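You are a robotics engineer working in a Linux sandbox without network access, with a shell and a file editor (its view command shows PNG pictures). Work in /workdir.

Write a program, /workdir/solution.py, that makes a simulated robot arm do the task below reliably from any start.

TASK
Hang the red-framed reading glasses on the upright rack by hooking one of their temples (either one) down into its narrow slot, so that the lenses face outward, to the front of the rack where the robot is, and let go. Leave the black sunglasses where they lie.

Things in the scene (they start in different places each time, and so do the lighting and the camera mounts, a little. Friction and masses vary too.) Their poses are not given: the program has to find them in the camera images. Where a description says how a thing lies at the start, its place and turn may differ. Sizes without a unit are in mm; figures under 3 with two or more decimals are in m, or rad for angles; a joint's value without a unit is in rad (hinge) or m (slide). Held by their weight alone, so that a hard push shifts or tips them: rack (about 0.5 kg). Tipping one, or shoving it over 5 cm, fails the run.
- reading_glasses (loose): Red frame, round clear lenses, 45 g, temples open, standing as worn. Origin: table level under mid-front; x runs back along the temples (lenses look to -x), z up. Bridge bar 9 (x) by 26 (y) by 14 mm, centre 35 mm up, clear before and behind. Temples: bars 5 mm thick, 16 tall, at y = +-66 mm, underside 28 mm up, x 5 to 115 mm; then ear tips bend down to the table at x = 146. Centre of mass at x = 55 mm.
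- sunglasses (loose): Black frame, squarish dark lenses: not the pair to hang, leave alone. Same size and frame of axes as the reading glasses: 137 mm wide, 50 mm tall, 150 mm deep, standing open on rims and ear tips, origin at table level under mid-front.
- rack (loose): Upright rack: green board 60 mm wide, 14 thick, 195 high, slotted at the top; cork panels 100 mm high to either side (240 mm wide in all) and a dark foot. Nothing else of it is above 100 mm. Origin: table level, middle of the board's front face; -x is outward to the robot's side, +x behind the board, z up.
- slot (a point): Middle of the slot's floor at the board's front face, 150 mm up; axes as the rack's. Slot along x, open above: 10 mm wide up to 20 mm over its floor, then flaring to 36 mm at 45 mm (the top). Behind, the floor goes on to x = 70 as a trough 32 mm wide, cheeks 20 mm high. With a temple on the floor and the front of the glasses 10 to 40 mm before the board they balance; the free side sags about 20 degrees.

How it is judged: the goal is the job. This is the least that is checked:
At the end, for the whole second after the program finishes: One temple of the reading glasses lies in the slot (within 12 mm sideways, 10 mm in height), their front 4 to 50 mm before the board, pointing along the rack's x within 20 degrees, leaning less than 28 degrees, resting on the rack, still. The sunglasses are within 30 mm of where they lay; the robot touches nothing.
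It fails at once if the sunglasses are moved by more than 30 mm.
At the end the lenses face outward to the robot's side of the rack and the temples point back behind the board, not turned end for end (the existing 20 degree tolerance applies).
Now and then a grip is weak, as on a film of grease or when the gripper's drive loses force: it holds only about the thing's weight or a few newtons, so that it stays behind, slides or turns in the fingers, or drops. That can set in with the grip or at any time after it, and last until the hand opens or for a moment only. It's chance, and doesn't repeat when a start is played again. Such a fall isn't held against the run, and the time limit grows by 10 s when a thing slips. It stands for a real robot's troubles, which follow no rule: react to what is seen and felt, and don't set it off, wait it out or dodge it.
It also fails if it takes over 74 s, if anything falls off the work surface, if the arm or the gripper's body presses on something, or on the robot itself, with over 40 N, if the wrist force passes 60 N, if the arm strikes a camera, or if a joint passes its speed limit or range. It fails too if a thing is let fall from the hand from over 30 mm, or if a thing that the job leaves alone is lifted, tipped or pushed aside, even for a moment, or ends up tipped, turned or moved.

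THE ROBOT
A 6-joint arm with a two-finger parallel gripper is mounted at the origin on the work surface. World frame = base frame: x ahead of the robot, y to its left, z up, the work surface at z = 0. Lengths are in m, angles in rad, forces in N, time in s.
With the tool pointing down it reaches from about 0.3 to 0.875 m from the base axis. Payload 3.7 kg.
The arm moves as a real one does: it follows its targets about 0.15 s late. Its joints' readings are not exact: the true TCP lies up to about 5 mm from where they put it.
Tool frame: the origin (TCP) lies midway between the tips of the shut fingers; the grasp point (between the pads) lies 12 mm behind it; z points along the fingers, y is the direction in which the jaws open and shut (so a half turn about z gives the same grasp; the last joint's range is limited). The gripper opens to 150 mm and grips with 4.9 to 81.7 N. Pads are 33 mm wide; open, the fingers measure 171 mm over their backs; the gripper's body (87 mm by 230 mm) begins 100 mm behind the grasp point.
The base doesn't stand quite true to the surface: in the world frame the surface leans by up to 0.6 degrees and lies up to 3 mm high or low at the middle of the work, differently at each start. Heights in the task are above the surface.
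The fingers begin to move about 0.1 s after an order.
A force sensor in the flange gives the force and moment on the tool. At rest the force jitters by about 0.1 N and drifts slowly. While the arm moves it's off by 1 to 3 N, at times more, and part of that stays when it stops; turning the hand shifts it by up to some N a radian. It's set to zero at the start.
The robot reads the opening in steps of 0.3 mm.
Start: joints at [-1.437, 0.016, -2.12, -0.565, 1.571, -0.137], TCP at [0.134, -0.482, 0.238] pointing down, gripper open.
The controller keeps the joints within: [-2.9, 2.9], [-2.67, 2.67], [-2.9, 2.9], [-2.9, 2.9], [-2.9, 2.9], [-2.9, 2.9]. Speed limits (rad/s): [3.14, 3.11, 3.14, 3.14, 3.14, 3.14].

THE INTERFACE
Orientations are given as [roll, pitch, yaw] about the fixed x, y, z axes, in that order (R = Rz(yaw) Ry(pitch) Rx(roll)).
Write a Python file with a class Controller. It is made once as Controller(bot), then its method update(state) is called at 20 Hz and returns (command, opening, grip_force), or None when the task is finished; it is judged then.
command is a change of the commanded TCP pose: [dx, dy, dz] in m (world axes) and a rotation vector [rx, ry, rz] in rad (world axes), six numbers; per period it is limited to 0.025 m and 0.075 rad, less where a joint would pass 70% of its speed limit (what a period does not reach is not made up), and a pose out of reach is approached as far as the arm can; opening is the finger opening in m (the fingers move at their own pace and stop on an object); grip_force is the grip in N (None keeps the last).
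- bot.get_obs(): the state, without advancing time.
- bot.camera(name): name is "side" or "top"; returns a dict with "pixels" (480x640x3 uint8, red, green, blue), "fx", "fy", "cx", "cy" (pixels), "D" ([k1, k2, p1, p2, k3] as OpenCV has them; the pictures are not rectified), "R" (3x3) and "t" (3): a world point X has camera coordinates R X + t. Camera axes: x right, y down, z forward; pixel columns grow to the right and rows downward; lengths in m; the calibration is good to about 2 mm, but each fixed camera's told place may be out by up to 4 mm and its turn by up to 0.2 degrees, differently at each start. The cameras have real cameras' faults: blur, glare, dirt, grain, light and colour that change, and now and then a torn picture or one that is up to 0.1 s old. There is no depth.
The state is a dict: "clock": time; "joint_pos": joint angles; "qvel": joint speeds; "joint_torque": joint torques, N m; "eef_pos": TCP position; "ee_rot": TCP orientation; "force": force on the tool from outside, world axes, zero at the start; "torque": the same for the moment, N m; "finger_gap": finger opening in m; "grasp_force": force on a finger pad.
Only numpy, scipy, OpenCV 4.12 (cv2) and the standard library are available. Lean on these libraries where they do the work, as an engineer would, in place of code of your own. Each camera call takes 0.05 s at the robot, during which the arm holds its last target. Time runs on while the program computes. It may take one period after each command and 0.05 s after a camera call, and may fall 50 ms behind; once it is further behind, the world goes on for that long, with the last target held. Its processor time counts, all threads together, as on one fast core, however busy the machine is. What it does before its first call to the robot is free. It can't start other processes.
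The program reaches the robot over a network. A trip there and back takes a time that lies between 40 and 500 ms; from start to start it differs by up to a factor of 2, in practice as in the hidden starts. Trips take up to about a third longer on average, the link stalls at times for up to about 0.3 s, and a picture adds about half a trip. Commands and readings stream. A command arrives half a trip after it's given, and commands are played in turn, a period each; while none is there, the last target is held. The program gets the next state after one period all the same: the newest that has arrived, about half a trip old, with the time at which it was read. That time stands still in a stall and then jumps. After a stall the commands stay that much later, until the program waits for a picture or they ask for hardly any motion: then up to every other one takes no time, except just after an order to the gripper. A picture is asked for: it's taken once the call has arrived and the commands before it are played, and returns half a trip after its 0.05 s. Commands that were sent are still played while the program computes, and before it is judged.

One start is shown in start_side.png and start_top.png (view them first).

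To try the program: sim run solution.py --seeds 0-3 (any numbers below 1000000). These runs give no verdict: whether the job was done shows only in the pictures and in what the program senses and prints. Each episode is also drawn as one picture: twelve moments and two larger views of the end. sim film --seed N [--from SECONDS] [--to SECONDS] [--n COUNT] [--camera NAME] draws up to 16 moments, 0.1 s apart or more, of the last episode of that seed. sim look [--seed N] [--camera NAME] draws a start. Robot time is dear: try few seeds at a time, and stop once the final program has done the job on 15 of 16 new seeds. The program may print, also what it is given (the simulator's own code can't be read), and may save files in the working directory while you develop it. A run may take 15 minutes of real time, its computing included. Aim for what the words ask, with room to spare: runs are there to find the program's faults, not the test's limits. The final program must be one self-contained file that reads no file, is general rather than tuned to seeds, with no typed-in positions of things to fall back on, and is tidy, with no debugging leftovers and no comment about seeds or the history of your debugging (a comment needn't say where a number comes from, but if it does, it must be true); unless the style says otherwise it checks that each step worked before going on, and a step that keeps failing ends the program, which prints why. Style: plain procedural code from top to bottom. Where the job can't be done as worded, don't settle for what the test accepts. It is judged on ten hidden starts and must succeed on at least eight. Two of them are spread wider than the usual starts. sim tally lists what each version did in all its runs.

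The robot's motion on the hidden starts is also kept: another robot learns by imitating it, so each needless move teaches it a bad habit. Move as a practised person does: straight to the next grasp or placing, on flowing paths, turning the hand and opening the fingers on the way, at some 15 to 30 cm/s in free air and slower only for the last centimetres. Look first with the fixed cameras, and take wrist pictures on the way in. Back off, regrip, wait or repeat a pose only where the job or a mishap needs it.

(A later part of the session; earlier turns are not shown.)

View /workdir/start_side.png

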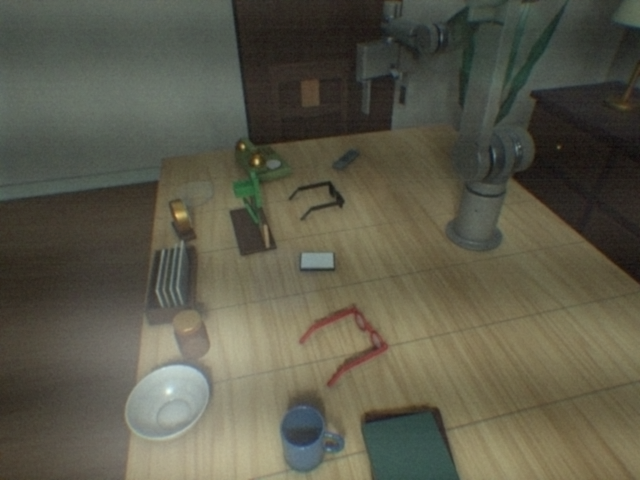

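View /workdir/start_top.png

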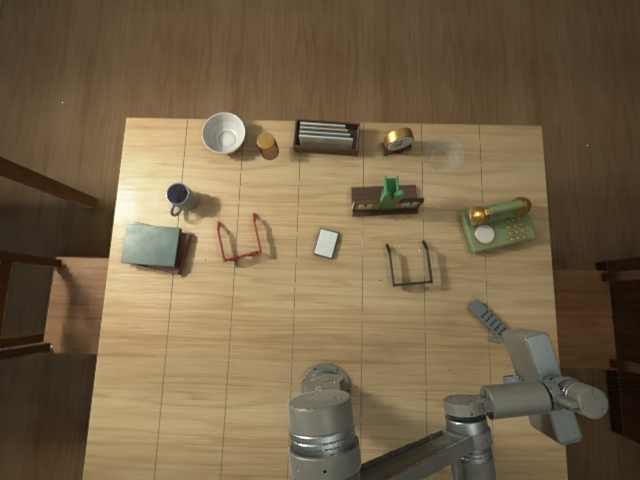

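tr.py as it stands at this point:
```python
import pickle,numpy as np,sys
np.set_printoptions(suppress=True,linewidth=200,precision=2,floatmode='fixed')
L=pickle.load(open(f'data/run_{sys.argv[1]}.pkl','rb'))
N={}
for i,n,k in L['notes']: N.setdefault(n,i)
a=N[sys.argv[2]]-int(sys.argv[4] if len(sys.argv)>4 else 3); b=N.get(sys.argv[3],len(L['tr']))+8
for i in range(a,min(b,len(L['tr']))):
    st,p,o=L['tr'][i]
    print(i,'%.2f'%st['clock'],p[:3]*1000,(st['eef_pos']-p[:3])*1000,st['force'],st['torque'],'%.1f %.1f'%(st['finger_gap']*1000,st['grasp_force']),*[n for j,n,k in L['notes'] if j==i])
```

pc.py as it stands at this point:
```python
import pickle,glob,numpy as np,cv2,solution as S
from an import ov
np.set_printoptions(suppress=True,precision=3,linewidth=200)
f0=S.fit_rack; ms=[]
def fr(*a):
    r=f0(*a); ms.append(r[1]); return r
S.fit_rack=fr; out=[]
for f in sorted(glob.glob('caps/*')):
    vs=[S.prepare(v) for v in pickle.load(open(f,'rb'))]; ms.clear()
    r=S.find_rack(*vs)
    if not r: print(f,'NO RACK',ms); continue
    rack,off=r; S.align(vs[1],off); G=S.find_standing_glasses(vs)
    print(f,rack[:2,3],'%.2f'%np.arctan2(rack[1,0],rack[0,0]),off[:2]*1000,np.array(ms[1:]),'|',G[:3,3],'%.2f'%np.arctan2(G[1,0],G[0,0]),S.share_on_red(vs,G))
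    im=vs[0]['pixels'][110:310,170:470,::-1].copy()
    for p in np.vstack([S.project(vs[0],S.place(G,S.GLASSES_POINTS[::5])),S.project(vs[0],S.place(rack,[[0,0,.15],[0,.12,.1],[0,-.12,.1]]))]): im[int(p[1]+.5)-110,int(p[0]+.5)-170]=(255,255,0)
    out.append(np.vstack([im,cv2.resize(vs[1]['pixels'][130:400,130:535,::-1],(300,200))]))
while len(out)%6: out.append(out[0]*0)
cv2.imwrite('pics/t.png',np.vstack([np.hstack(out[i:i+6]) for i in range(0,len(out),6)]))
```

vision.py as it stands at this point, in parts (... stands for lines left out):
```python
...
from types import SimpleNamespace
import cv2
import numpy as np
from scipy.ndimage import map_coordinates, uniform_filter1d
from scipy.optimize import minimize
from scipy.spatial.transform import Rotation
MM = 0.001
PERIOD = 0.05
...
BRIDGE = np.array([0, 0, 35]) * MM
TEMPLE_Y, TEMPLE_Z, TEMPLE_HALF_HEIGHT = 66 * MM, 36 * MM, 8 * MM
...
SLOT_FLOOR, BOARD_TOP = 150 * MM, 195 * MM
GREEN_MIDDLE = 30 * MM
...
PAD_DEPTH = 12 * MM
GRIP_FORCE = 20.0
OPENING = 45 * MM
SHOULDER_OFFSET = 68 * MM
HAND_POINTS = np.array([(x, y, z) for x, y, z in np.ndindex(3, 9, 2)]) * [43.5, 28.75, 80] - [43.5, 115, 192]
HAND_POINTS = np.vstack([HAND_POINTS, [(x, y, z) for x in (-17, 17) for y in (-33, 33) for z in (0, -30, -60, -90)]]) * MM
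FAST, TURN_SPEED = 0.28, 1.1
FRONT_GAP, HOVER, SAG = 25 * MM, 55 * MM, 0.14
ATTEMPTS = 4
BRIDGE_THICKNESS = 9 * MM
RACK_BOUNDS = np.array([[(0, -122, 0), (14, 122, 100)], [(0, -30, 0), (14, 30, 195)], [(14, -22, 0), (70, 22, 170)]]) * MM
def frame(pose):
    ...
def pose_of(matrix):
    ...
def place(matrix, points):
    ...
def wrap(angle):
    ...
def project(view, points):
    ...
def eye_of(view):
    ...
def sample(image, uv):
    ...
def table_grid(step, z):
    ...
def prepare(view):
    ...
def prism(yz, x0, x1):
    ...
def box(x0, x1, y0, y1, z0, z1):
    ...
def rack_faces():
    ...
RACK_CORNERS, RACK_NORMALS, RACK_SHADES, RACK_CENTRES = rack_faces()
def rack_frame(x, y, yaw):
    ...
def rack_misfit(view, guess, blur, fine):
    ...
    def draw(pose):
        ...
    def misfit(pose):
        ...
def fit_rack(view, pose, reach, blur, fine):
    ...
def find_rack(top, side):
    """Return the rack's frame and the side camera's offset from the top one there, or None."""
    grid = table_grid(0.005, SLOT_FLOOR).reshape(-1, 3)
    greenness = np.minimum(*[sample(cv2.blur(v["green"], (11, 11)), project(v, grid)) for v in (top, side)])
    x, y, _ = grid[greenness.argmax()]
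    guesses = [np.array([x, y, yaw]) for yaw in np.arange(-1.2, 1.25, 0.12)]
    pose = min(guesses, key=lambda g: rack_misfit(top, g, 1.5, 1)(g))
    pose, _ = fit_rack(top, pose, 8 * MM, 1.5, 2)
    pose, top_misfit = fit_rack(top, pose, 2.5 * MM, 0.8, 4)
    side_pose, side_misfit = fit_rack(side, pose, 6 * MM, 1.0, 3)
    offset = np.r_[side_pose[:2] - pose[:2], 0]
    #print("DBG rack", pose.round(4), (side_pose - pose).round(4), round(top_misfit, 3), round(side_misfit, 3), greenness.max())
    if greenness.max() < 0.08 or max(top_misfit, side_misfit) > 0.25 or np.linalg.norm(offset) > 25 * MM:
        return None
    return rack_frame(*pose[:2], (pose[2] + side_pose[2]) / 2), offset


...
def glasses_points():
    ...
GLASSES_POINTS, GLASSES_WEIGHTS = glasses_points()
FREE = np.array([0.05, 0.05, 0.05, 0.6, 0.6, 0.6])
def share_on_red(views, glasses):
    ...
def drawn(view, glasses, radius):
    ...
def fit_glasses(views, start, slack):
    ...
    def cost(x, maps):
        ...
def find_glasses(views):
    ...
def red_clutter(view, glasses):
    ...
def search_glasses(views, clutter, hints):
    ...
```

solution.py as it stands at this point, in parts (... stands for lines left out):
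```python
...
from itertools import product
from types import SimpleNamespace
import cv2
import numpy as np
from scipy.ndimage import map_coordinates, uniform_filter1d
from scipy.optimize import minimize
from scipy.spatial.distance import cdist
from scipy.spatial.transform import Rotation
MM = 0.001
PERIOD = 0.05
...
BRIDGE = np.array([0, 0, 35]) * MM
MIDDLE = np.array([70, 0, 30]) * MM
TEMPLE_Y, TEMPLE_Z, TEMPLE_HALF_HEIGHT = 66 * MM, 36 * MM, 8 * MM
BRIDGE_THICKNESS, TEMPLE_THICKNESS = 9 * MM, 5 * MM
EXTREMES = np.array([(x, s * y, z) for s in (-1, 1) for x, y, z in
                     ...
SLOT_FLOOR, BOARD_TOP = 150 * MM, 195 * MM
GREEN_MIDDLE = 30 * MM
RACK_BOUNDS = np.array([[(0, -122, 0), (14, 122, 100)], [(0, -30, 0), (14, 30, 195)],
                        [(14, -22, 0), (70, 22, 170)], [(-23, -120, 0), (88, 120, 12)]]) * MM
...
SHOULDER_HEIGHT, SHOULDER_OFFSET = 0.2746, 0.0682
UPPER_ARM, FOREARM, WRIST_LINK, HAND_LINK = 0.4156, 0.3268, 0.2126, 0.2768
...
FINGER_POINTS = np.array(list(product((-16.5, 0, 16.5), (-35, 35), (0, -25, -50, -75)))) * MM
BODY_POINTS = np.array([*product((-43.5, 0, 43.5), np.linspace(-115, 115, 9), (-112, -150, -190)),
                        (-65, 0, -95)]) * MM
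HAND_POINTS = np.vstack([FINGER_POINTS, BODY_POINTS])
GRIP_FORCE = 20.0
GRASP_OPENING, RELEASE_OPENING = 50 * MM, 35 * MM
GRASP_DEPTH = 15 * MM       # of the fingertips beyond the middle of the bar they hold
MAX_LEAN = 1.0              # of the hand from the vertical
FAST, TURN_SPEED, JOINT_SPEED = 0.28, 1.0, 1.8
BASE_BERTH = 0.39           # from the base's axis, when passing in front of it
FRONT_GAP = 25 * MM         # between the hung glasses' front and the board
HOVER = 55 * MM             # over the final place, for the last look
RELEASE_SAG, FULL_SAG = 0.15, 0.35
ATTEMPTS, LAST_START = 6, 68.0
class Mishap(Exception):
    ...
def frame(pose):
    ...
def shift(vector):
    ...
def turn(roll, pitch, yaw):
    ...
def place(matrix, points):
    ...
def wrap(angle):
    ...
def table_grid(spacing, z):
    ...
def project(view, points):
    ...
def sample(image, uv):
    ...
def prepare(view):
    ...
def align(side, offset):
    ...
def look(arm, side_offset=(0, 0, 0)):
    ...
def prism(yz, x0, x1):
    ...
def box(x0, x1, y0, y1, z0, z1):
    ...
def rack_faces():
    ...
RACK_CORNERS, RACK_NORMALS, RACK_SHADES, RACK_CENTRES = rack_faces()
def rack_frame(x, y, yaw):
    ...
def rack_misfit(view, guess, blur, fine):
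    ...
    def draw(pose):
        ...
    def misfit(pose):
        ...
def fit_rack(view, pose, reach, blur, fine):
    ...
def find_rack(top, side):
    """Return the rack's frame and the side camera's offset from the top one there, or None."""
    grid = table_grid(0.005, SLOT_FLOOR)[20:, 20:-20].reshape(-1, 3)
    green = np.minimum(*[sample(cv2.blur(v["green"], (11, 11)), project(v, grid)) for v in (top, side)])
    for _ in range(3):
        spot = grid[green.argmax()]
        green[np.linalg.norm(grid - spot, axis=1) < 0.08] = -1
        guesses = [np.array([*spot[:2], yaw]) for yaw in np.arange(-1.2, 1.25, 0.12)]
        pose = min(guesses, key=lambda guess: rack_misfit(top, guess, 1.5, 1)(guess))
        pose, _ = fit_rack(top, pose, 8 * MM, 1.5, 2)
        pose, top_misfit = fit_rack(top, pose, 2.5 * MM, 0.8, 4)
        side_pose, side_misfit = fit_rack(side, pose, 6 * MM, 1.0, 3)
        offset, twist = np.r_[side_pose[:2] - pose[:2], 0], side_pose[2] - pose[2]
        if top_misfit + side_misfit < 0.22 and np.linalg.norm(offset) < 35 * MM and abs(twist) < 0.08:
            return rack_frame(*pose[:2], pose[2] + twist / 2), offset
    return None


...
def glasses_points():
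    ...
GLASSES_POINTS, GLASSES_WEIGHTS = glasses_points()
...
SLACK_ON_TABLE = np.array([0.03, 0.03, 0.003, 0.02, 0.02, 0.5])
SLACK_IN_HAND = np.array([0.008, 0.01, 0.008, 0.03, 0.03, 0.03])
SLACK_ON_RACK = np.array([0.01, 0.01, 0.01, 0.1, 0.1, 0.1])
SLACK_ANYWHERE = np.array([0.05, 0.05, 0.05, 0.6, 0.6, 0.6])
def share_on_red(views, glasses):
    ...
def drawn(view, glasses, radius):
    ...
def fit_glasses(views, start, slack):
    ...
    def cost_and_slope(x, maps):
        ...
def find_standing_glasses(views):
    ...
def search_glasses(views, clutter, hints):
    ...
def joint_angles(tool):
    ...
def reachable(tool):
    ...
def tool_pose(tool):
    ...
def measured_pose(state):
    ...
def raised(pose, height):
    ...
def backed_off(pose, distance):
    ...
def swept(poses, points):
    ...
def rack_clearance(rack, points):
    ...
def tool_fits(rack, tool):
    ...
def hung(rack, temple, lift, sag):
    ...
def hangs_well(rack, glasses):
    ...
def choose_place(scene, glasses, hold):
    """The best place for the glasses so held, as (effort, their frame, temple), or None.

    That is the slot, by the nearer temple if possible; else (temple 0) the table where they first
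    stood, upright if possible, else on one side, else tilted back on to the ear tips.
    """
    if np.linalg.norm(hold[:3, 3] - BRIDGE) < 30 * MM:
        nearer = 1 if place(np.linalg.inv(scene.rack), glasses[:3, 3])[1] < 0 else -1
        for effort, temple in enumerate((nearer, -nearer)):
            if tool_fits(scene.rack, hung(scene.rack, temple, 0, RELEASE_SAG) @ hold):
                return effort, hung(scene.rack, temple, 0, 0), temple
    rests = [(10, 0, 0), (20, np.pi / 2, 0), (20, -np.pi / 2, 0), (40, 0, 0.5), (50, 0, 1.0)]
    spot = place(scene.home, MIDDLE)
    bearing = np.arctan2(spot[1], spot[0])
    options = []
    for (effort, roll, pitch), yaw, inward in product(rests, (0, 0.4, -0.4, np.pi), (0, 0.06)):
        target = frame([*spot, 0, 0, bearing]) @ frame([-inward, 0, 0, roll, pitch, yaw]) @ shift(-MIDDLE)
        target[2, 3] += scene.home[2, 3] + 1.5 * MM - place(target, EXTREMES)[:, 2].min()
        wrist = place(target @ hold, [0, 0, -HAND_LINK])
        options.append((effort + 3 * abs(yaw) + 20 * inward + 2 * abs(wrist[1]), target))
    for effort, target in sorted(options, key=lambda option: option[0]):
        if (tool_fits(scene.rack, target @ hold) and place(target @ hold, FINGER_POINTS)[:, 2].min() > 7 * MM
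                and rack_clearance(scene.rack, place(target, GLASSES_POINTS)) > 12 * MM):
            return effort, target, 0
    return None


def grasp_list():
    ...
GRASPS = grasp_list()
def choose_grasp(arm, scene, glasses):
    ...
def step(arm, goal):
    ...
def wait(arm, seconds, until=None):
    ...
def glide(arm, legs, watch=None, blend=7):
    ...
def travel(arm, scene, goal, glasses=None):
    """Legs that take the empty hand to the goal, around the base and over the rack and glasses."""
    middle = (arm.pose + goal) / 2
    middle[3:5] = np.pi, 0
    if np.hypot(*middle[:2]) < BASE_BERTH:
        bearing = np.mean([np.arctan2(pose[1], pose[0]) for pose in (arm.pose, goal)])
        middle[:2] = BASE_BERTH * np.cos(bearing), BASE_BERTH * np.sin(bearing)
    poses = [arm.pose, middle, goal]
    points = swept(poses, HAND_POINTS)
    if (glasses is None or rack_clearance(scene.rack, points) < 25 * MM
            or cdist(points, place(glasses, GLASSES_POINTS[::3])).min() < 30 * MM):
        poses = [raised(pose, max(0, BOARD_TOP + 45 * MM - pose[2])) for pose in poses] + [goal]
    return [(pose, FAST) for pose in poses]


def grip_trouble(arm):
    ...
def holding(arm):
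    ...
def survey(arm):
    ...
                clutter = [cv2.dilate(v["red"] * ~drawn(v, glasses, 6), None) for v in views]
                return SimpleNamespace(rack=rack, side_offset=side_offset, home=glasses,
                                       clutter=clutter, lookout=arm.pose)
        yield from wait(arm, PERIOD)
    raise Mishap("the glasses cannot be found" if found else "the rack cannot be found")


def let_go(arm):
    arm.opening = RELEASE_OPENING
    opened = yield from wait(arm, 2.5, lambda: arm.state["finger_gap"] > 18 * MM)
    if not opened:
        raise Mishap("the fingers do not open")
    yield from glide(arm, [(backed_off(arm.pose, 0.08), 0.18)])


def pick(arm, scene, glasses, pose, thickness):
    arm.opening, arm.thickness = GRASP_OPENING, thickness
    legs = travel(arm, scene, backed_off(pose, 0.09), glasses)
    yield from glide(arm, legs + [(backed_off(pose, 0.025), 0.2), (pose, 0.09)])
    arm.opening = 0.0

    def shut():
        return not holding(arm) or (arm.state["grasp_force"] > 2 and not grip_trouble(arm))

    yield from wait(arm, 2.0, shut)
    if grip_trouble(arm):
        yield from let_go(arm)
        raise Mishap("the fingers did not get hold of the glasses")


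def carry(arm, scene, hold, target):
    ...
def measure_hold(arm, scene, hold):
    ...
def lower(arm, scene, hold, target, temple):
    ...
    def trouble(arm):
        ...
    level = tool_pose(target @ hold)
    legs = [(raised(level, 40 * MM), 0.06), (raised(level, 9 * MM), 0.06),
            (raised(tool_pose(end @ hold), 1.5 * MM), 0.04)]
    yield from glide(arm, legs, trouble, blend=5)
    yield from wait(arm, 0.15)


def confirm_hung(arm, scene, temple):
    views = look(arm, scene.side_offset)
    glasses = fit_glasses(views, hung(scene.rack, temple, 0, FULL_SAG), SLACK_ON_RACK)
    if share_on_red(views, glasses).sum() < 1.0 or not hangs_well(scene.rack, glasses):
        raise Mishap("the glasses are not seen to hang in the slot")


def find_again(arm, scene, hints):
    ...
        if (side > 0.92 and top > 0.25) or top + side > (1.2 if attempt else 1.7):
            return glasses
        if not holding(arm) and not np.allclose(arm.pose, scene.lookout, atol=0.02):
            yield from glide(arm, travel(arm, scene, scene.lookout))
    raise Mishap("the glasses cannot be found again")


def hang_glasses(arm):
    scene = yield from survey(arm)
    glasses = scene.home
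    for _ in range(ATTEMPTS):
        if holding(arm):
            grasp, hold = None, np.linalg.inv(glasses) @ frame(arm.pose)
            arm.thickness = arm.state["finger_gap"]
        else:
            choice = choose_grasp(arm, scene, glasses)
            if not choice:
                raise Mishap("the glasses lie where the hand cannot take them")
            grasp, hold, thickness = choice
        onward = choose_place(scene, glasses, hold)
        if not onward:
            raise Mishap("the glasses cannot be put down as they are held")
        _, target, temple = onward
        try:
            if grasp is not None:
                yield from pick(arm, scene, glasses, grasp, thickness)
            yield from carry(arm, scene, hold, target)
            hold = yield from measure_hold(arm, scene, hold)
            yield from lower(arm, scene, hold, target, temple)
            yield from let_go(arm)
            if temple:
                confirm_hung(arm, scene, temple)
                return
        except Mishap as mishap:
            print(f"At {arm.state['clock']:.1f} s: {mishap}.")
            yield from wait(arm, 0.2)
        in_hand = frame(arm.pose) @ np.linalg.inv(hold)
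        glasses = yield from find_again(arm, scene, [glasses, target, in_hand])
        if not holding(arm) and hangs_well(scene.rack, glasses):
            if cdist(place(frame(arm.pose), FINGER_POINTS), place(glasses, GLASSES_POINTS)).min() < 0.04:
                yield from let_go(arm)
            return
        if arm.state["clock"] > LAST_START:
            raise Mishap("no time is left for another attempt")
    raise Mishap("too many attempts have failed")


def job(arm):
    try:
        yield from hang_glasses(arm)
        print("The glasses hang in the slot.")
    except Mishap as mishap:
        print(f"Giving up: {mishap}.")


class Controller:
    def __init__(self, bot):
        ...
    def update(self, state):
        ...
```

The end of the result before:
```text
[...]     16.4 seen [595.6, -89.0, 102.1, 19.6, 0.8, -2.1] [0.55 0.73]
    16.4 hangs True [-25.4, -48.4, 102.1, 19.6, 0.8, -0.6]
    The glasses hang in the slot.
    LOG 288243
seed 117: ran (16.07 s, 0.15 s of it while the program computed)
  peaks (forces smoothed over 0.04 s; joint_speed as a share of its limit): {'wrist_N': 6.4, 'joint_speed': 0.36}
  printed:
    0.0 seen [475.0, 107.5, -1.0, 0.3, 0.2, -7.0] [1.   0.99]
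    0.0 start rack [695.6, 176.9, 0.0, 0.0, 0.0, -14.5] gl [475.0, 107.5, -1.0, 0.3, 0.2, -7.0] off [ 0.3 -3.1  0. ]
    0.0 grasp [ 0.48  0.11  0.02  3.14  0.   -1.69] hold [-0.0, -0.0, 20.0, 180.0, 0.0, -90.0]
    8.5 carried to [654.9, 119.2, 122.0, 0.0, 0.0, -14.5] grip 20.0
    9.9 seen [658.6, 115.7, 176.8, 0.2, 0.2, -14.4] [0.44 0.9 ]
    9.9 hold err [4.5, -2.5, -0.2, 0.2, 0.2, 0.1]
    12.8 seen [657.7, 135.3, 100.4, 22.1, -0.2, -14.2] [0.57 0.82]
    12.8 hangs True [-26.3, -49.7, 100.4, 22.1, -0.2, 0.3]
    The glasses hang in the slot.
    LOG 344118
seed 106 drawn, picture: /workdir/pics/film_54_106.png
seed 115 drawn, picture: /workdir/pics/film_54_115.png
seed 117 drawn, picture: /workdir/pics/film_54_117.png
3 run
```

```bash
cd /workdir; python3 - <<'E'
import pickle,numpy as np,cv2
np.set_printoptions(suppress=True,precision=1,linewidth=200)
L=pickle.load(open('data/run_113022.pkl','rb'))
F=np.array([s['force'] for s,_,_ in L['tr']]); d=np.linalg.norm(F[4:]-F[:-4],axis=1); j=d.argmax()+4
print([(i,n) for i,n,_ in L['notes'] if n in('pick','carry','lower','let_go')])
for i in range(j-10,j+14): s,p,o=L['tr'][i]; print(i,s['clock'],s['eef_pos']*1000,s['force'],s['torque'],round(s['finger_gap']*1000,1))
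out=[]
for k in(113022,375285,288243,344118):
    L=pickle.load(open(f'data/run_{k}.pkl','rb')); r=[]
    for c,sl in(('top',np.s_[110:330,140:520]),('side',np.s_[150:370,110:490])):
        P=[p[2]['pixels'][sl].astype(np.float32).mean(2) for p in L['pics'] if p[1]==c]; a,b=P[0]/np.median(P[0]),P[-1]/np.median(P[-1])
        r.append(cv2.resize(np.clip(np.dstack([a,a,b])*150,0,255).astype(np.uint8),None,fx=2,fy=2))
    out.append(np.hstack(r))
cv2.imwrite('pics/t.png',np.vstack(out))
E
python3 tr.py 288243 carry hangs 2 | head -32 | cut -c1-130
```

View /workdir/pics/t.png

```text
[(0, 'pick'), (89, 'carry'), (197, 'pick'), (285, 'carry'), (402, 'lower'), (432, 'let_go'), (462, 'pick'), (565, 'carry'), (645, 'lower'), (678, 'let_go')]
434 26.2167 [438.9 135.5  65.4] [ -5.2 -16.8  -7.5] [-1.4 -0.3  0.4] 8.9
435 26.2667 [439.2 135.4  64.4] [ -4.9 -17.   -7.2] [-1.4 -0.3  0.4] 8.9
436 26.3 [439.3 135.4  63.5] [ -4.9 -16.8  -6.7] [-1.2 -0.3  0.4] 8.9
437 26.3417 [439.4 135.4  62.6] [ -5.4 -17.2  -5.1] [-0.9 -0.3  0.5] 8.9
438 26.3917 [439.5 135.5  61.6] [ -7.5 -18.3   1.9] [0.2 0.4 0.9] 8.9
439 26.4417 [440.1 135.9  61.6] [ -7.9 -18.2   6.2] [0.9 0.7 1. ] 8.9
440 26.4917 [440.5 135.9  61.5] [ -8.8 -18.    9.3] [1.5 1.  1.2] 8.9
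441 26.5333 [440.7 135.9  61.5] [ -8.9 -18.    9.3] [1.6 1.1 1.2] 8.9
442 26.5833 [440.3 135.5  61. ] [ -5.7 -17.2  -6.9] [-1.4 -0.2  0.5] 10.8
443 26.6333 [439.6 135.2  60.3] [ -5.  -16.9  -7.3] [-1.3 -0.3  0.4] 17.2
444 26.7333 [439.  135.4  59.8] [ -4.9 -17.   -6.9] [-1.3 -0.3  0.4] 31.4
445 26.7833 [439.  135.4  59.8] [ -4.6 -17.3  -6.8] [-1.3 -0.3  0.4] 33.9
446 26.8333 [439.  135.4  59.8] [ -4.8 -16.9  -6.6] [-1.3 -0.3  0.4] 34.5
447 26.8833 [439.  135.4  59.7] [ -5.  -17.   -6.8] [-1.3 -0.3  0.4] 34.8
448 26.9 [439.  135.4  59.7] [ -5.  -17.3  -6.8] [-1.3 -0.3  0.4] 34.8
449 26.9167 [439.  135.4  59.7] [ -4.8 -17.1  -6.9] [-1.3 -0.3  0.4] 34.8
450 26.9167 [439.  135.4  59.7] [ -4.8 -17.1  -6.9] [-1.3 -0.3  0.4] 34.8
451 26.9167 [439.  135.4  59.7] [ -4.8 -17.1  -6.9] [-1.3 -0.3  0.4] 34.8
452 27.1167 [439.  135.4  59.8] [ -4.8 -17.   -7.2] [-1.3 -0.3  0.4] 35.1
453 27.1583 [439.  135.4  59.7] [ -4.9 -17.   -7. ] [-1.3 -0.3  0.4] 35.1
454 27.2083 [438.9 135.2  59.7] [ -5.2 -16.9  -6.9] [-1.3 -0.3  0.4] 35.1
455 27.2917 [438.8 134.8  59.9] [ -4.6 -16.8  -7.2] [-1.3 -0.3  0.4] 35.1
456 27.3417 [438.8 134.4  60.3] [ -4.6 -16.3  -7. ] [-1.3 -0.3  0.4] 35.1
457 27.375 [438.8 133.9  60.7] [ -4.8 -16.4  -7.4] [-1.3 -0.3  0.4] 35.1
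59 4.24 [ 314.35 -291.92   21.06] [ 0.41 -0.98  1.47] [-0.01 -0.04  0.52] [-0.00 -0.00 -0.00] 23.7 0.0
60 4.29 [ 314.35 -291.92   21.06] [ 0.40 -0.95  1.40] [ 0.13 -0.17  0.16] [0.00 0.01 0.00] 14.8 0.0
61 4.34 [ 314.35 -291.92   21.44] [ 0.40 -0.91  0.94] [1.18 0.14 1.16] [ 0.03 -0.06  0.01] 8.9 20.0 carry
62 4.38 [ 314.35 -291.92   22.59] [ 0.41 -0.95 -0.20] [-0.38  0.78  2.97] [0.14 0.13 0.01] 8.9 20.0
63 4.41 [ 314.35 -291.92   24.87] [ 0.43 -0.97 -2.49] [-0.24  0.63  3.78] [0.18 0.16 0.01] 8.9 20.0
64 4.46 [ 314.35 -291.92   28.30] [ 0.45 -0.99 -5.93] [-0.62  1.23  5.58] [0.26 0.20 0.01] 8.9 20.0
65 4.51 [ 314.35 -291.92   32.87] [  0.43  -0.99 -10.53] [-0.18 -0.43  1.93] [-0.05  0.14  0.00] 8.9 20.0
66 4.63 [ 314.52 -291.81   38.59] [  0.10  -0.86 -16.63] [ 0.29 -0.09  0.22] [-0.01 -0.01 -0.00] 8.9 1.1
67 4.68 [ 315.31 -291.29   45.47] [ -0.75  -1.30 -23.61] [0.40 0.10 0.18] [-0.00 -0.01  0.01] 8.9 1.0
68 4.70 [ 317.17 -290.07   53.13] [ -2.62  -2.52 -31.28] [0.44 0.17 0.30] [-0.01 -0.01  0.00] 8.9 1.0
69 4.74 [ 320.38 -287.95   61.20] [ -5.84  -4.62 -39.39] [ 0.48  0.21 -0.14] [-0.00 -0.01  0.01] 8.9 1.0
70 4.79 [ 324.94 -284.95   69.31] [-10.41  -7.63 -47.50] [0.40 0.38 0.09] [ 0.00 -0.02  0.01] 8.9 1.0
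71 4.84 [ 330.85 -281.05   77.44] [-16.32 -11.51 -55.64] [0.47 0.16 0.15] [-0.01 -0.02  0.00] 8.9 1.0
72 4.92 [ 338.12 -276.26   85.61] [-24.01 -15.77 -64.07] [ 0.68  0.06 -0.70] [-0.01 -0.01  0.00] 8.9 1.0
73 4.97 [ 346.57 -270.69   93.81] [-32.90 -20.77 -71.81] [ 0.95  0.21 -0.81] [-0.00 -0.01  0.01] 8.9 1.0
74 5.03 [ 355.76 -264.64  102.02] [-42.53 -26.24 -78.06] [ 0.20 -0.02 -0.55] [0.02 0.01 0.00] 8.9 1.0
75 5.08 [ 365.22 -258.41  110.24] [-52.09 -32.37 -83.15] [ 0.34 -0.17 -1.19] [0.00 0.00 0.00] 8.9 1.0
76 5.12 [ 374.68 -252.17  118.45] [-61.46 -38.66 -87.05] [ 0.84 -0.79 -1.45] [-0.02  0.03  0.01] 8.9 1.0
77 5.18 [ 384.15 -245.94  126.67] [-70.38 -45.00 -89.00] [-0.18 -0.19 -1.06] [-0.01  0.05  0.00] 8.9 1.0
78 5.23 [ 390.77 -241.57  132.42] [-76.12 -49.04 -88.94] [ 0.06 -0.10 -0.61] [-0.03  0.07 -0.00] 5.9 0.3
79 5.28 [ 394.56 -239.08  135.71] [-78.37 -50.41 -85.86] [-0.61 -0.35 -0.35] [-0.02  0.06  0.00] 4.0 0.0
80 5.33 [ 395.98 -238.14  136.94] [-77.61 -49.96 -81.11] [-0.07 -0.83 -0.92] [-0.02  0.08  0.01] 1.5 0.0
81 5.37 [ 395.98 -238.14  136.94] [-74.46 -48.15 -74.62] [-0.13 -0.89  0.08] [-0.04  0.07  0.00] 0.6 0.0
82 5.42 [ 395.98 -238.14  136.94] [-69.42 -45.25 -66.48] [-0.10 -0.30 -0.25] [-0.04  0.07 -0.00] 0.3 0.0
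83 5.47 [ 395.98 -238.14  136.94] [-63.08 -41.47 -58.20] [-0.50  0.35 -0.32] [-0.03  0.07 -0.01] 0.3 0.0
84 5.53 [ 395.98 -238.14  136.94] [-52.89 -35.12 -47.14] [ 0.26  0.04 -0.31] [-0.03  0.05  0.00] 0.3 0.0
85 5.58 [ 395.98 -238.14  136.94] [-44.27 -29.64 -38.86] [-0.63  0.51  0.33] [-0.01  0.03  0.00] 0.3 0.0 seen
86 7.14 [ 395.62 -238.96  137.43] [0.43 0.28 0.13] [0.09 0.14 0.04] [0.01 0.00 0.00] 0.3 0.0 hangs grasp pick
87 7.19 [ 394.22 -239.88  137.00] [1.83 1.21 0.57] [ 0.07 -0.14 -0.04] [0.01 0.01 0.01] 0.3 0.0
88 7.35 [ 391.30 -241.80  136.10] [4.73 3.12 1.47] [-0.01 -0.02 -0.28] [0.01 0.01 0.01] 0.3 0.0
89 7.37 [ 386.78 -244.78  134.70] [9.27 6.10 2.87] [ 0.26  0.15 -0.17] [ 0.01 -0.00  0.01] 0.3 0.0
90 7.42 [ 380.63 -248.83  132.80] [15.41 10.15  4.77] [ 0.11  0.01 -0.02] [0.01 0.01 0.00] 0.3 0.0
```

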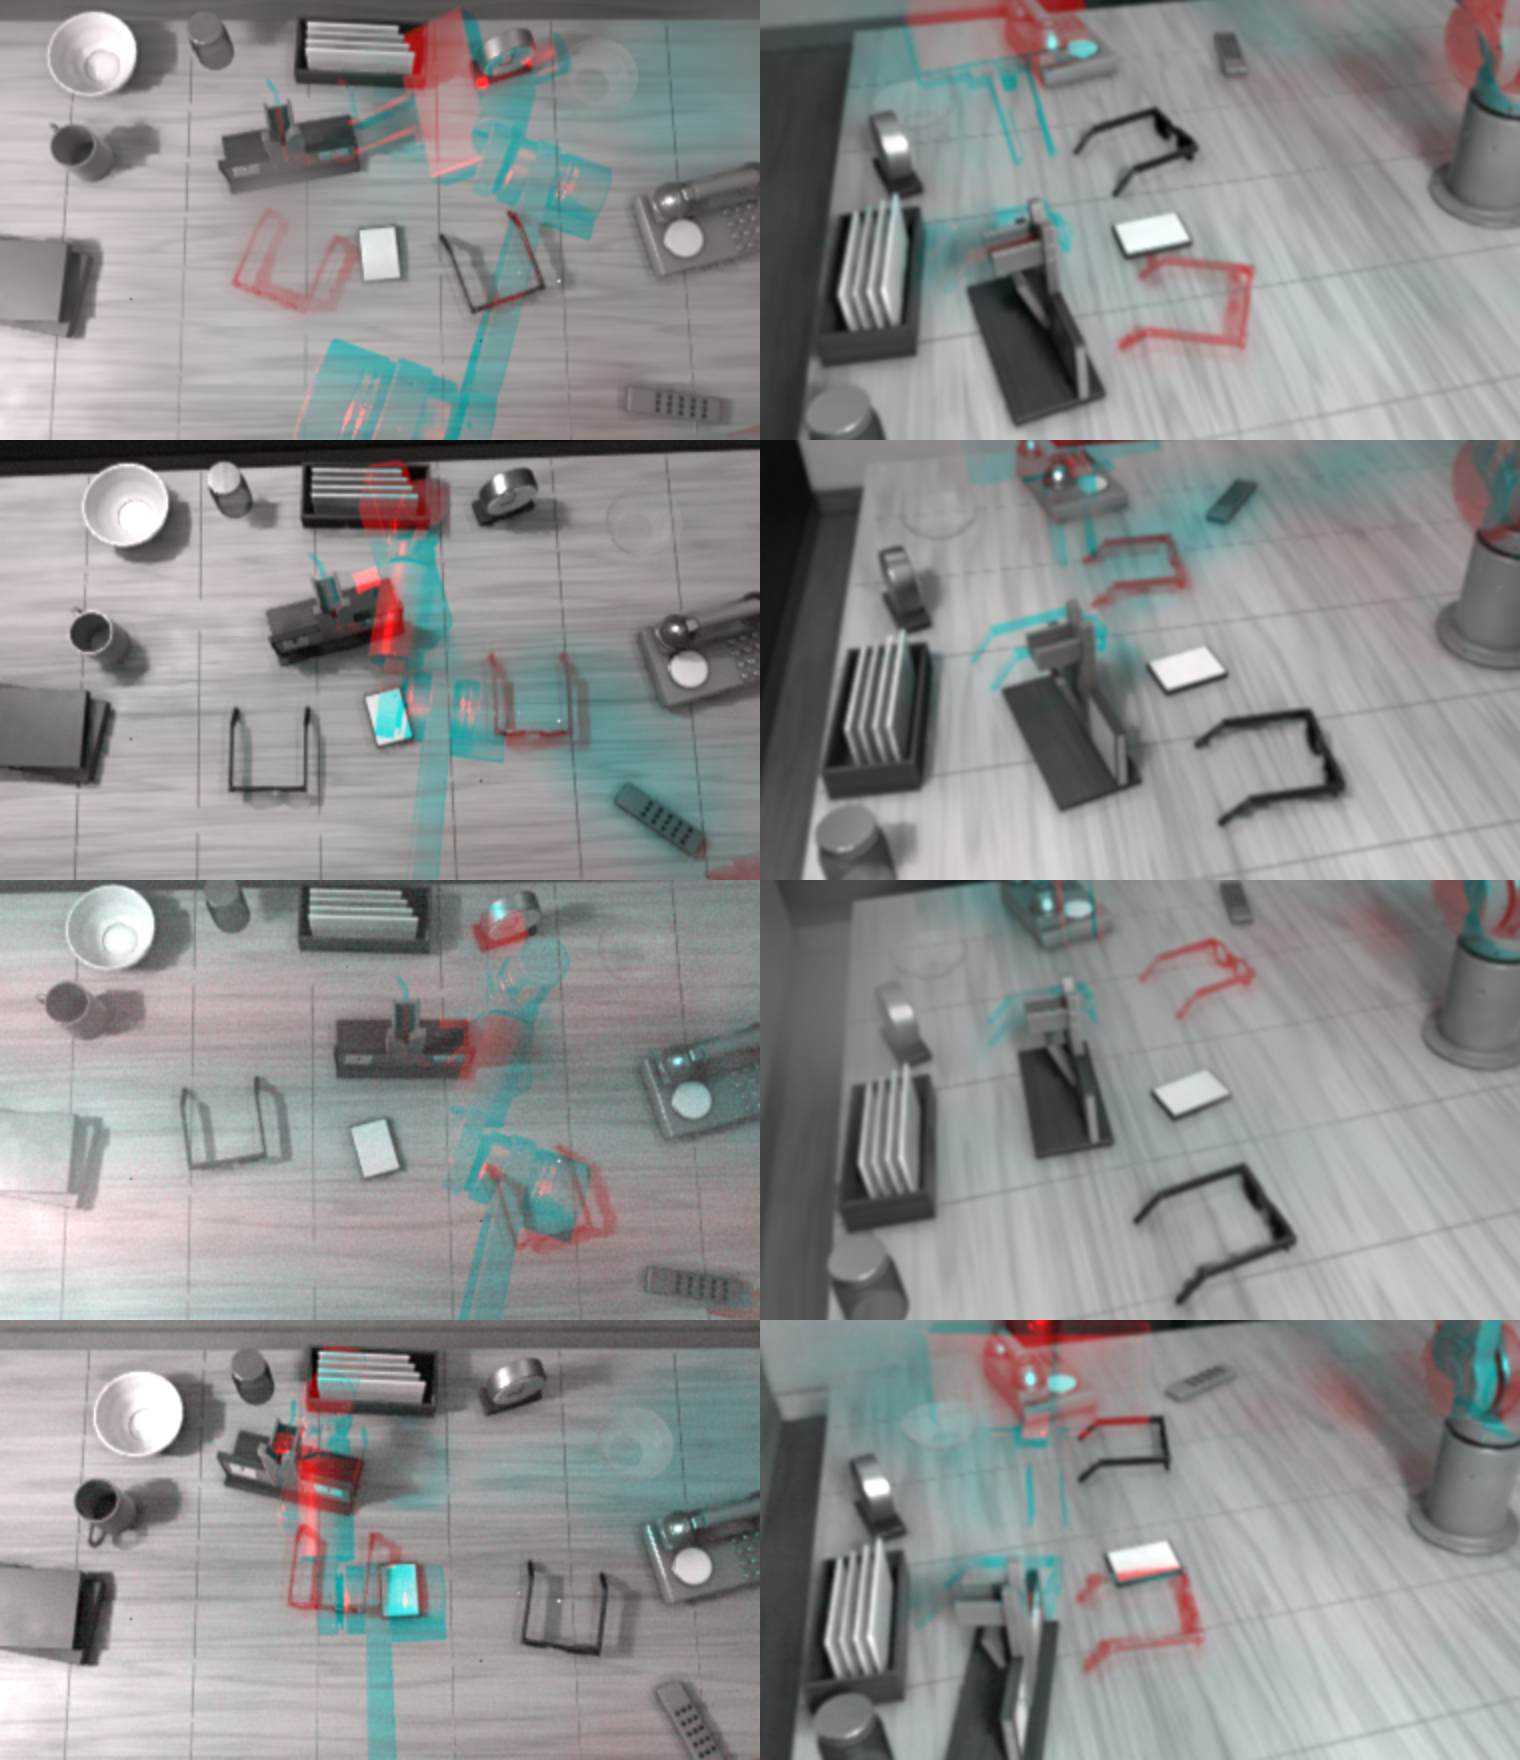

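```bash
cd /workdir; python3 - <<'E'
s=open('solution.py').read()
s=s.replace("scene.home[2, 3] + 1.5 * MM - place","scene.home[2, 3] + 4 * MM - place")
s=s.replace('''sum() < 1.0 or not hangs_well(scene.rack, glasses):
        raise Mishap("the glasses are not seen to hang in the slot")
''','''sum() < 0.85 or not hangs_well(scene.rack, glasses):
        raise Mishap("the glasses are not seen to hang in the slot")
    return glasses
''')
s=s.replace('''                confirm_hung(arm, scene, temple)
                return
''','''                return confirm_hung(arm, scene, temple)
''').replace('''                yield from let_go(arm)
            return
''','''                yield from let_go(arm)
            return glasses
''').replace('''def hang_glasses(arm):
    scene = yield from survey(arm)
''','''def hang_glasses(arm, scene):
    """Pick and place until the glasses hang; returns their frame as last seen."""
''').replace('''        yield from hang_glasses(arm)
        print("The glasses hang in the slot.")
''','''        scene = yield from survey(arm)
        glasses = yield from hang_glasses(arm, scene)
        local = np.linalg.inv(scene.rack) @ glasses
        print(f"The glasses hang in the slot, {-place(local, BRIDGE)[0] / MM:.0f} mm before the board, "
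              f"leaning {np.degrees(np.arccos(local[2, 2])):.0f} degrees.")
''')
s=s.replace('''    grid = table_grid(0.005, SLOT_FLOOR)[20:, 20:-20].reshape(-1, 3)
''','''    grid = table_grid(0.005, SLOT_FLOOR).reshape(-1, 3)
    grid = grid[(grid[:, 0] > 0.25) & (np.abs(grid[:, 1]) < 0.5)]  # well inside both pictures
''')
s=s.replace('''def pick(arm, scene, glasses, pose, thickness):
''','''def pick(arm, scene, glasses, pose, thickness):
    """Go to the grasp, opening on the way, and shut the fingers on a bar of the given thickness."""
''').replace('''def let_go(arm):
''','''def let_go(arm):
    """Open the fingers and draw them back."""
''').replace("Legs that take the empty hand to the goal, around the base and over the rack and glasses.\"\"\"","Legs that take the empty hand to the goal, around the base.\n\n    They pass high if the rack or the glasses are in the way, or if the glasses' place is unknown.\n    \"\"\"")
open('solution.py','w').write(s)
import ast,re
t=ast.parse(s); names=[n.id for n in ast.walk(t) if isinstance(n,ast.Name)]
print([n for n in set(names) if names.count(n)==1 and n.isupper()], max(map(len,s.split('\n'))), len(s.split('\n')))
E
python3 pc.py | grep -c NO; python3 - <<'E'
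import pickle,numpy as np,sys
sys.path.insert(0,'/workdir'); import solution as S
v=pickle.load(open('/workdir/caps/12238.pkl','rb'))
for c in v: print(S.project(c,np.array([[x,y,.15] for x in(.25,.9) for y in(-.5,.5)])).round())
E
sim run solution.py --seeds 200-207
```

```text
[] 109 775
0
[[482. 310.]
 [165. 312.]
 [469. 118.]
 [177. 118.]]
[[340. 146.]
 [500. 350.]
 [157. 164.]
 [137. 434.]]
seed 200: ran (16.06 s, 0.23 s of it while the program computed)
  peaks (forces smoothed over 0.04 s; joint_speed as a share of its limit): {'wrist_N': 5.95, 'joint_speed': 0.29}
  printed:
    The glasses hang in the slot, 28 mm before the board, leaning 22 degrees.
seed 201: ran (15.83 s, 0.15 s of it while the program computed)
  peaks (forces smoothed over 0.04 s; joint_speed as a share of its limit): {'wrist_N': 5.95, 'joint_speed': 0.27}
  printed:
    The glasses hang in the slot, 23 mm before the board, leaning 21 degrees.
seed 202: ran (21.7 s, 0.65 s of it while the program computed)
  peaks (forces smoothed over 0.04 s; joint_speed as a share of its limit): {'wrist_N': 5.95, 'joint_speed': 0.24}
  printed:
    At 7.2 s: the glasses slipped out.
    The glasses hang in the slot, 23 mm before the board, leaning 22 degrees.
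seed 203: ran (16.65 s, 0.26 s of it while the program computed)
  peaks (forces smoothed over 0.04 s; joint_speed as a share of its limit): {'wrist_N': 5.86, 'joint_speed': 0.28}
  printed:
    The glasses hang in the slot, 24 mm before the board, leaning 23 degrees.
seed 204: ran (16.42 s, 0.24 s of it while the program computed)
  peaks (forces smoothed over 0.04 s; joint_speed as a share of its limit): {'wrist_N': 6.25, 'joint_speed': 0.28}
  printed:
    The glasses hang in the slot, 26 mm before the board, leaning 22 degrees.
seed 205: ran (17.27 s, 0.24 s of it while the program computed)
  peaks (forces smoothed over 0.04 s; joint_speed as a share of its limit): {'wrist_N': 6.17, 'joint_speed': 0.29}
  printed:
    The glasses hang in the slot, 23 mm before the board, leaning 22 degrees.
seed 206: ran (15.01 s, 0.28 s of it while the program computed)
  peaks (forces smoothed over 0.04 s; joint_speed as a share of its limit): {'wrist_N': 6.0, 'joint_speed': 0.3}
  printed:
    The glasses hang in the slot, 25 mm before the board, leaning 23 degrees.
seed 207: ran (15.85 s, 0.23 s of it while the program computed)
  peaks (forces smoothed over 0.04 s; joint_speed as a share of its limit): {'wrist_N': 7.53, 'joint_speed': 0.32}
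  printed:
    The glasses hang in the slot, 24 mm before the board, leaning 22 degrees.
seed 200 drawn, picture: /workdir/pics/film_62_200.png
seed 201 drawn, picture: /workdir/pics/film_62_201.png
seed 202 drawn, picture: /workdir/pics/film_62_202.png
seed 203 drawn, picture: /workdir/pics/film_62_203.png
seed 204 drawn, picture: /workdir/pics/film_62_204.png
seed 205 drawn, picture: /workdir/pics/film_62_205.png
seed 206 drawn, picture: /workdir/pics/film_62_206.png
seed 207 drawn, picture: /workdir/pics/film_62_207.png
8 run
```

```bash
cd /workdir; sim run solution.py --seeds 208-215 | grep -v drawn; cat > ends.py <<'E'
import cv2,glob,numpy as np
out=[]
for s in range(200,216):
    im=cv2.imread(sorted(glob.glob(f'pics/film_*_{s}.png'))[-1])
    a=cv2.resize(im[675+135:675+335,600+140:600+380],None,fx=2,fy=2,interpolation=cv2.INTER_CUBIC); cv2.putText(a,str(s),(5,20),0,.7,(0,255,255),2); out.append(a)
cv2.imwrite('pics/t.png',np.vstack([np.hstack(out[i:i+4]) for i in range(0,16,4)]))
E
python3 ends.py; sim tally
```

View /workdir/pics/t.png

```text
seed 208: ran (17.39 s, 0.38 s of it while the program computed)
  peaks (forces smoothed over 0.04 s; joint_speed as a share of its limit): {'wrist_N': 5.99, 'joint_speed': 0.26}
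  printed:
    The glasses hang in the slot, 29 mm before the board, leaning 22 degrees.
seed 209: ran (14.26 s, 0.53 s of it while the program computed)
  peaks (forces smoothed over 0.04 s; joint_speed as a share of its limit): {'wrist_N': 6.4, 'joint_speed': 0.3}
  printed:
    The glasses hang in the slot, 24 mm before the board, leaning 21 degrees.
seed 210: ran (13.57 s, 0.35 s of it while the program computed)
  peaks (forces smoothed over 0.04 s; joint_speed as a share of its limit): {'wrist_N': 6.1, 'joint_speed': 0.35}
  printed:
    The glasses hang in the slot, 28 mm before the board, leaning 20 degrees.
seed 211: ran (16.29 s, 0.23 s of it while the program computed)
  peaks (forces smoothed over 0.04 s; joint_speed as a share of its limit): {'wrist_N': 6.92, 'joint_speed': 0.36}
  printed:
    The glasses hang in the slot, 25 mm before the board, leaning 22 degrees.
seed 212: ran (15.72 s, 0.24 s of it while the program computed)
  peaks (forces smoothed over 0.04 s; joint_speed as a share of its limit): {'wrist_N': 5.89, 'joint_speed': 0.19}
  printed:
    The glasses hang in the slot, 26 mm before the board, leaning 21 degrees.
seed 213: ran (15.3 s, 0.16 s of it while the program computed)
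  peaks (forces smoothed over 0.04 s; joint_speed as a share of its limit): {'wrist_N': 5.95, 'joint_speed': 0.26}
  printed:
    The glasses hang in the slot, 24 mm before the board, leaning 22 degrees.
seed 214: ran (14.69 s, 0.13 s of it while the program computed)
  peaks (forces smoothed over 0.04 s; joint_speed as a share of its limit): {'wrist_N': 6.06, 'joint_speed': 0.37}
  printed:
    The glasses hang in the slot, 25 mm before the board, leaning 22 degrees.
seed 215: ran (14.82 s, 0.33 s of it while the program computed)
  peaks (forces smoothed over 0.04 s; joint_speed as a share of its limit): {'wrist_N': 6.25, 'joint_speed': 0.23}
  printed:
    The glasses hang in the slot, 24 mm before the board, leaning 21 degrees.
8 run
version 1, cap.py: 8 runs, on seeds 0-7; peak wrist force 0 N, highest fall 0 mm, largest shift of a thing to be left alone 0 mm
version 2, dev.py: 3 runs, on seeds 0-2; peak wrist force 6 N, highest fall 2 mm, largest shift of a thing to be left alone 0 mm
version 3, dev.py: 6 runs, on seeds 3-8; peak wrist force 7 N, highest fall 4 mm, largest shift of a thing to be left alone 0 mm
version 4, dev.py: 6 runs, on seeds 0-2,4,6-7; peak wrist force 7 N, highest fall 106 mm, largest shift of a thing to be left alone 0 mm
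version 5, dev.py: 3 runs, on seeds 0-1,6; peak wrist force 7 N, highest fall 107 mm, largest shift of a thing to be left alone 0 mm
version 6, cap.py: 24 runs, on seeds 100-123; peak wrist force 0 N, highest fall 0 mm, largest shift of a thing to be left alone 0 mm
version 7, dev.py: 4 runs, on seeds 0,106,115,117; peak wrist force 16 N, highest fall 100 mm, largest shift of a thing to be left alone 0 mm
version 8, solution.py as it stands: 16 runs, on seeds 200-215; peak wrist force 8 N, highest fall 3 mm, largest shift of a thing to be left alone 0 mm
```

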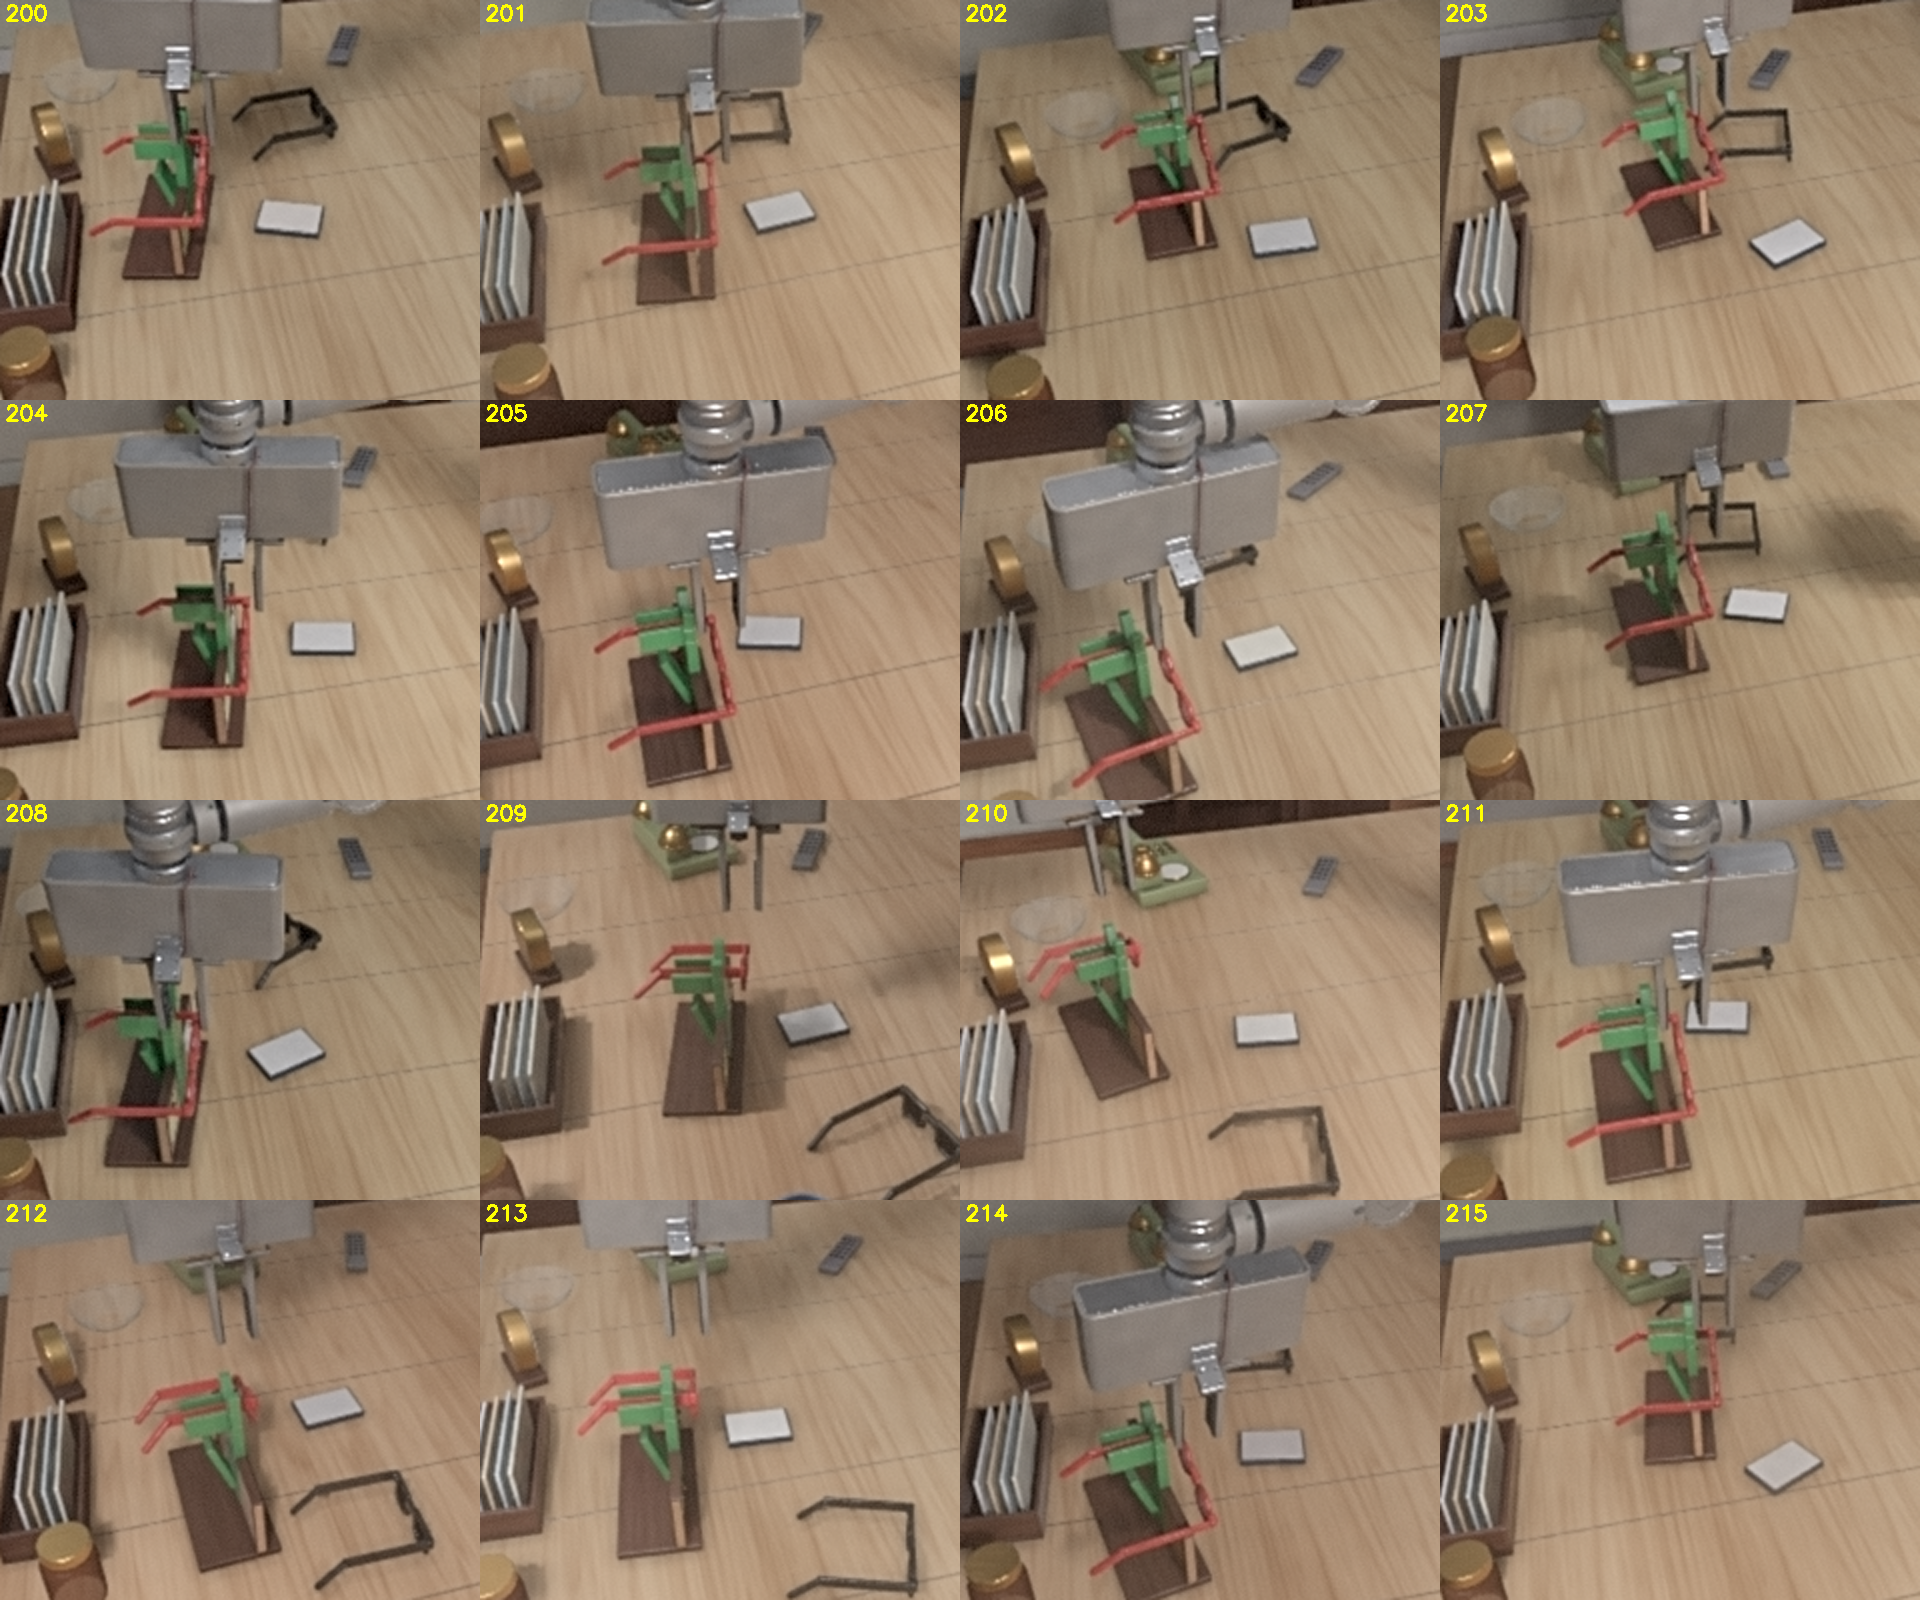

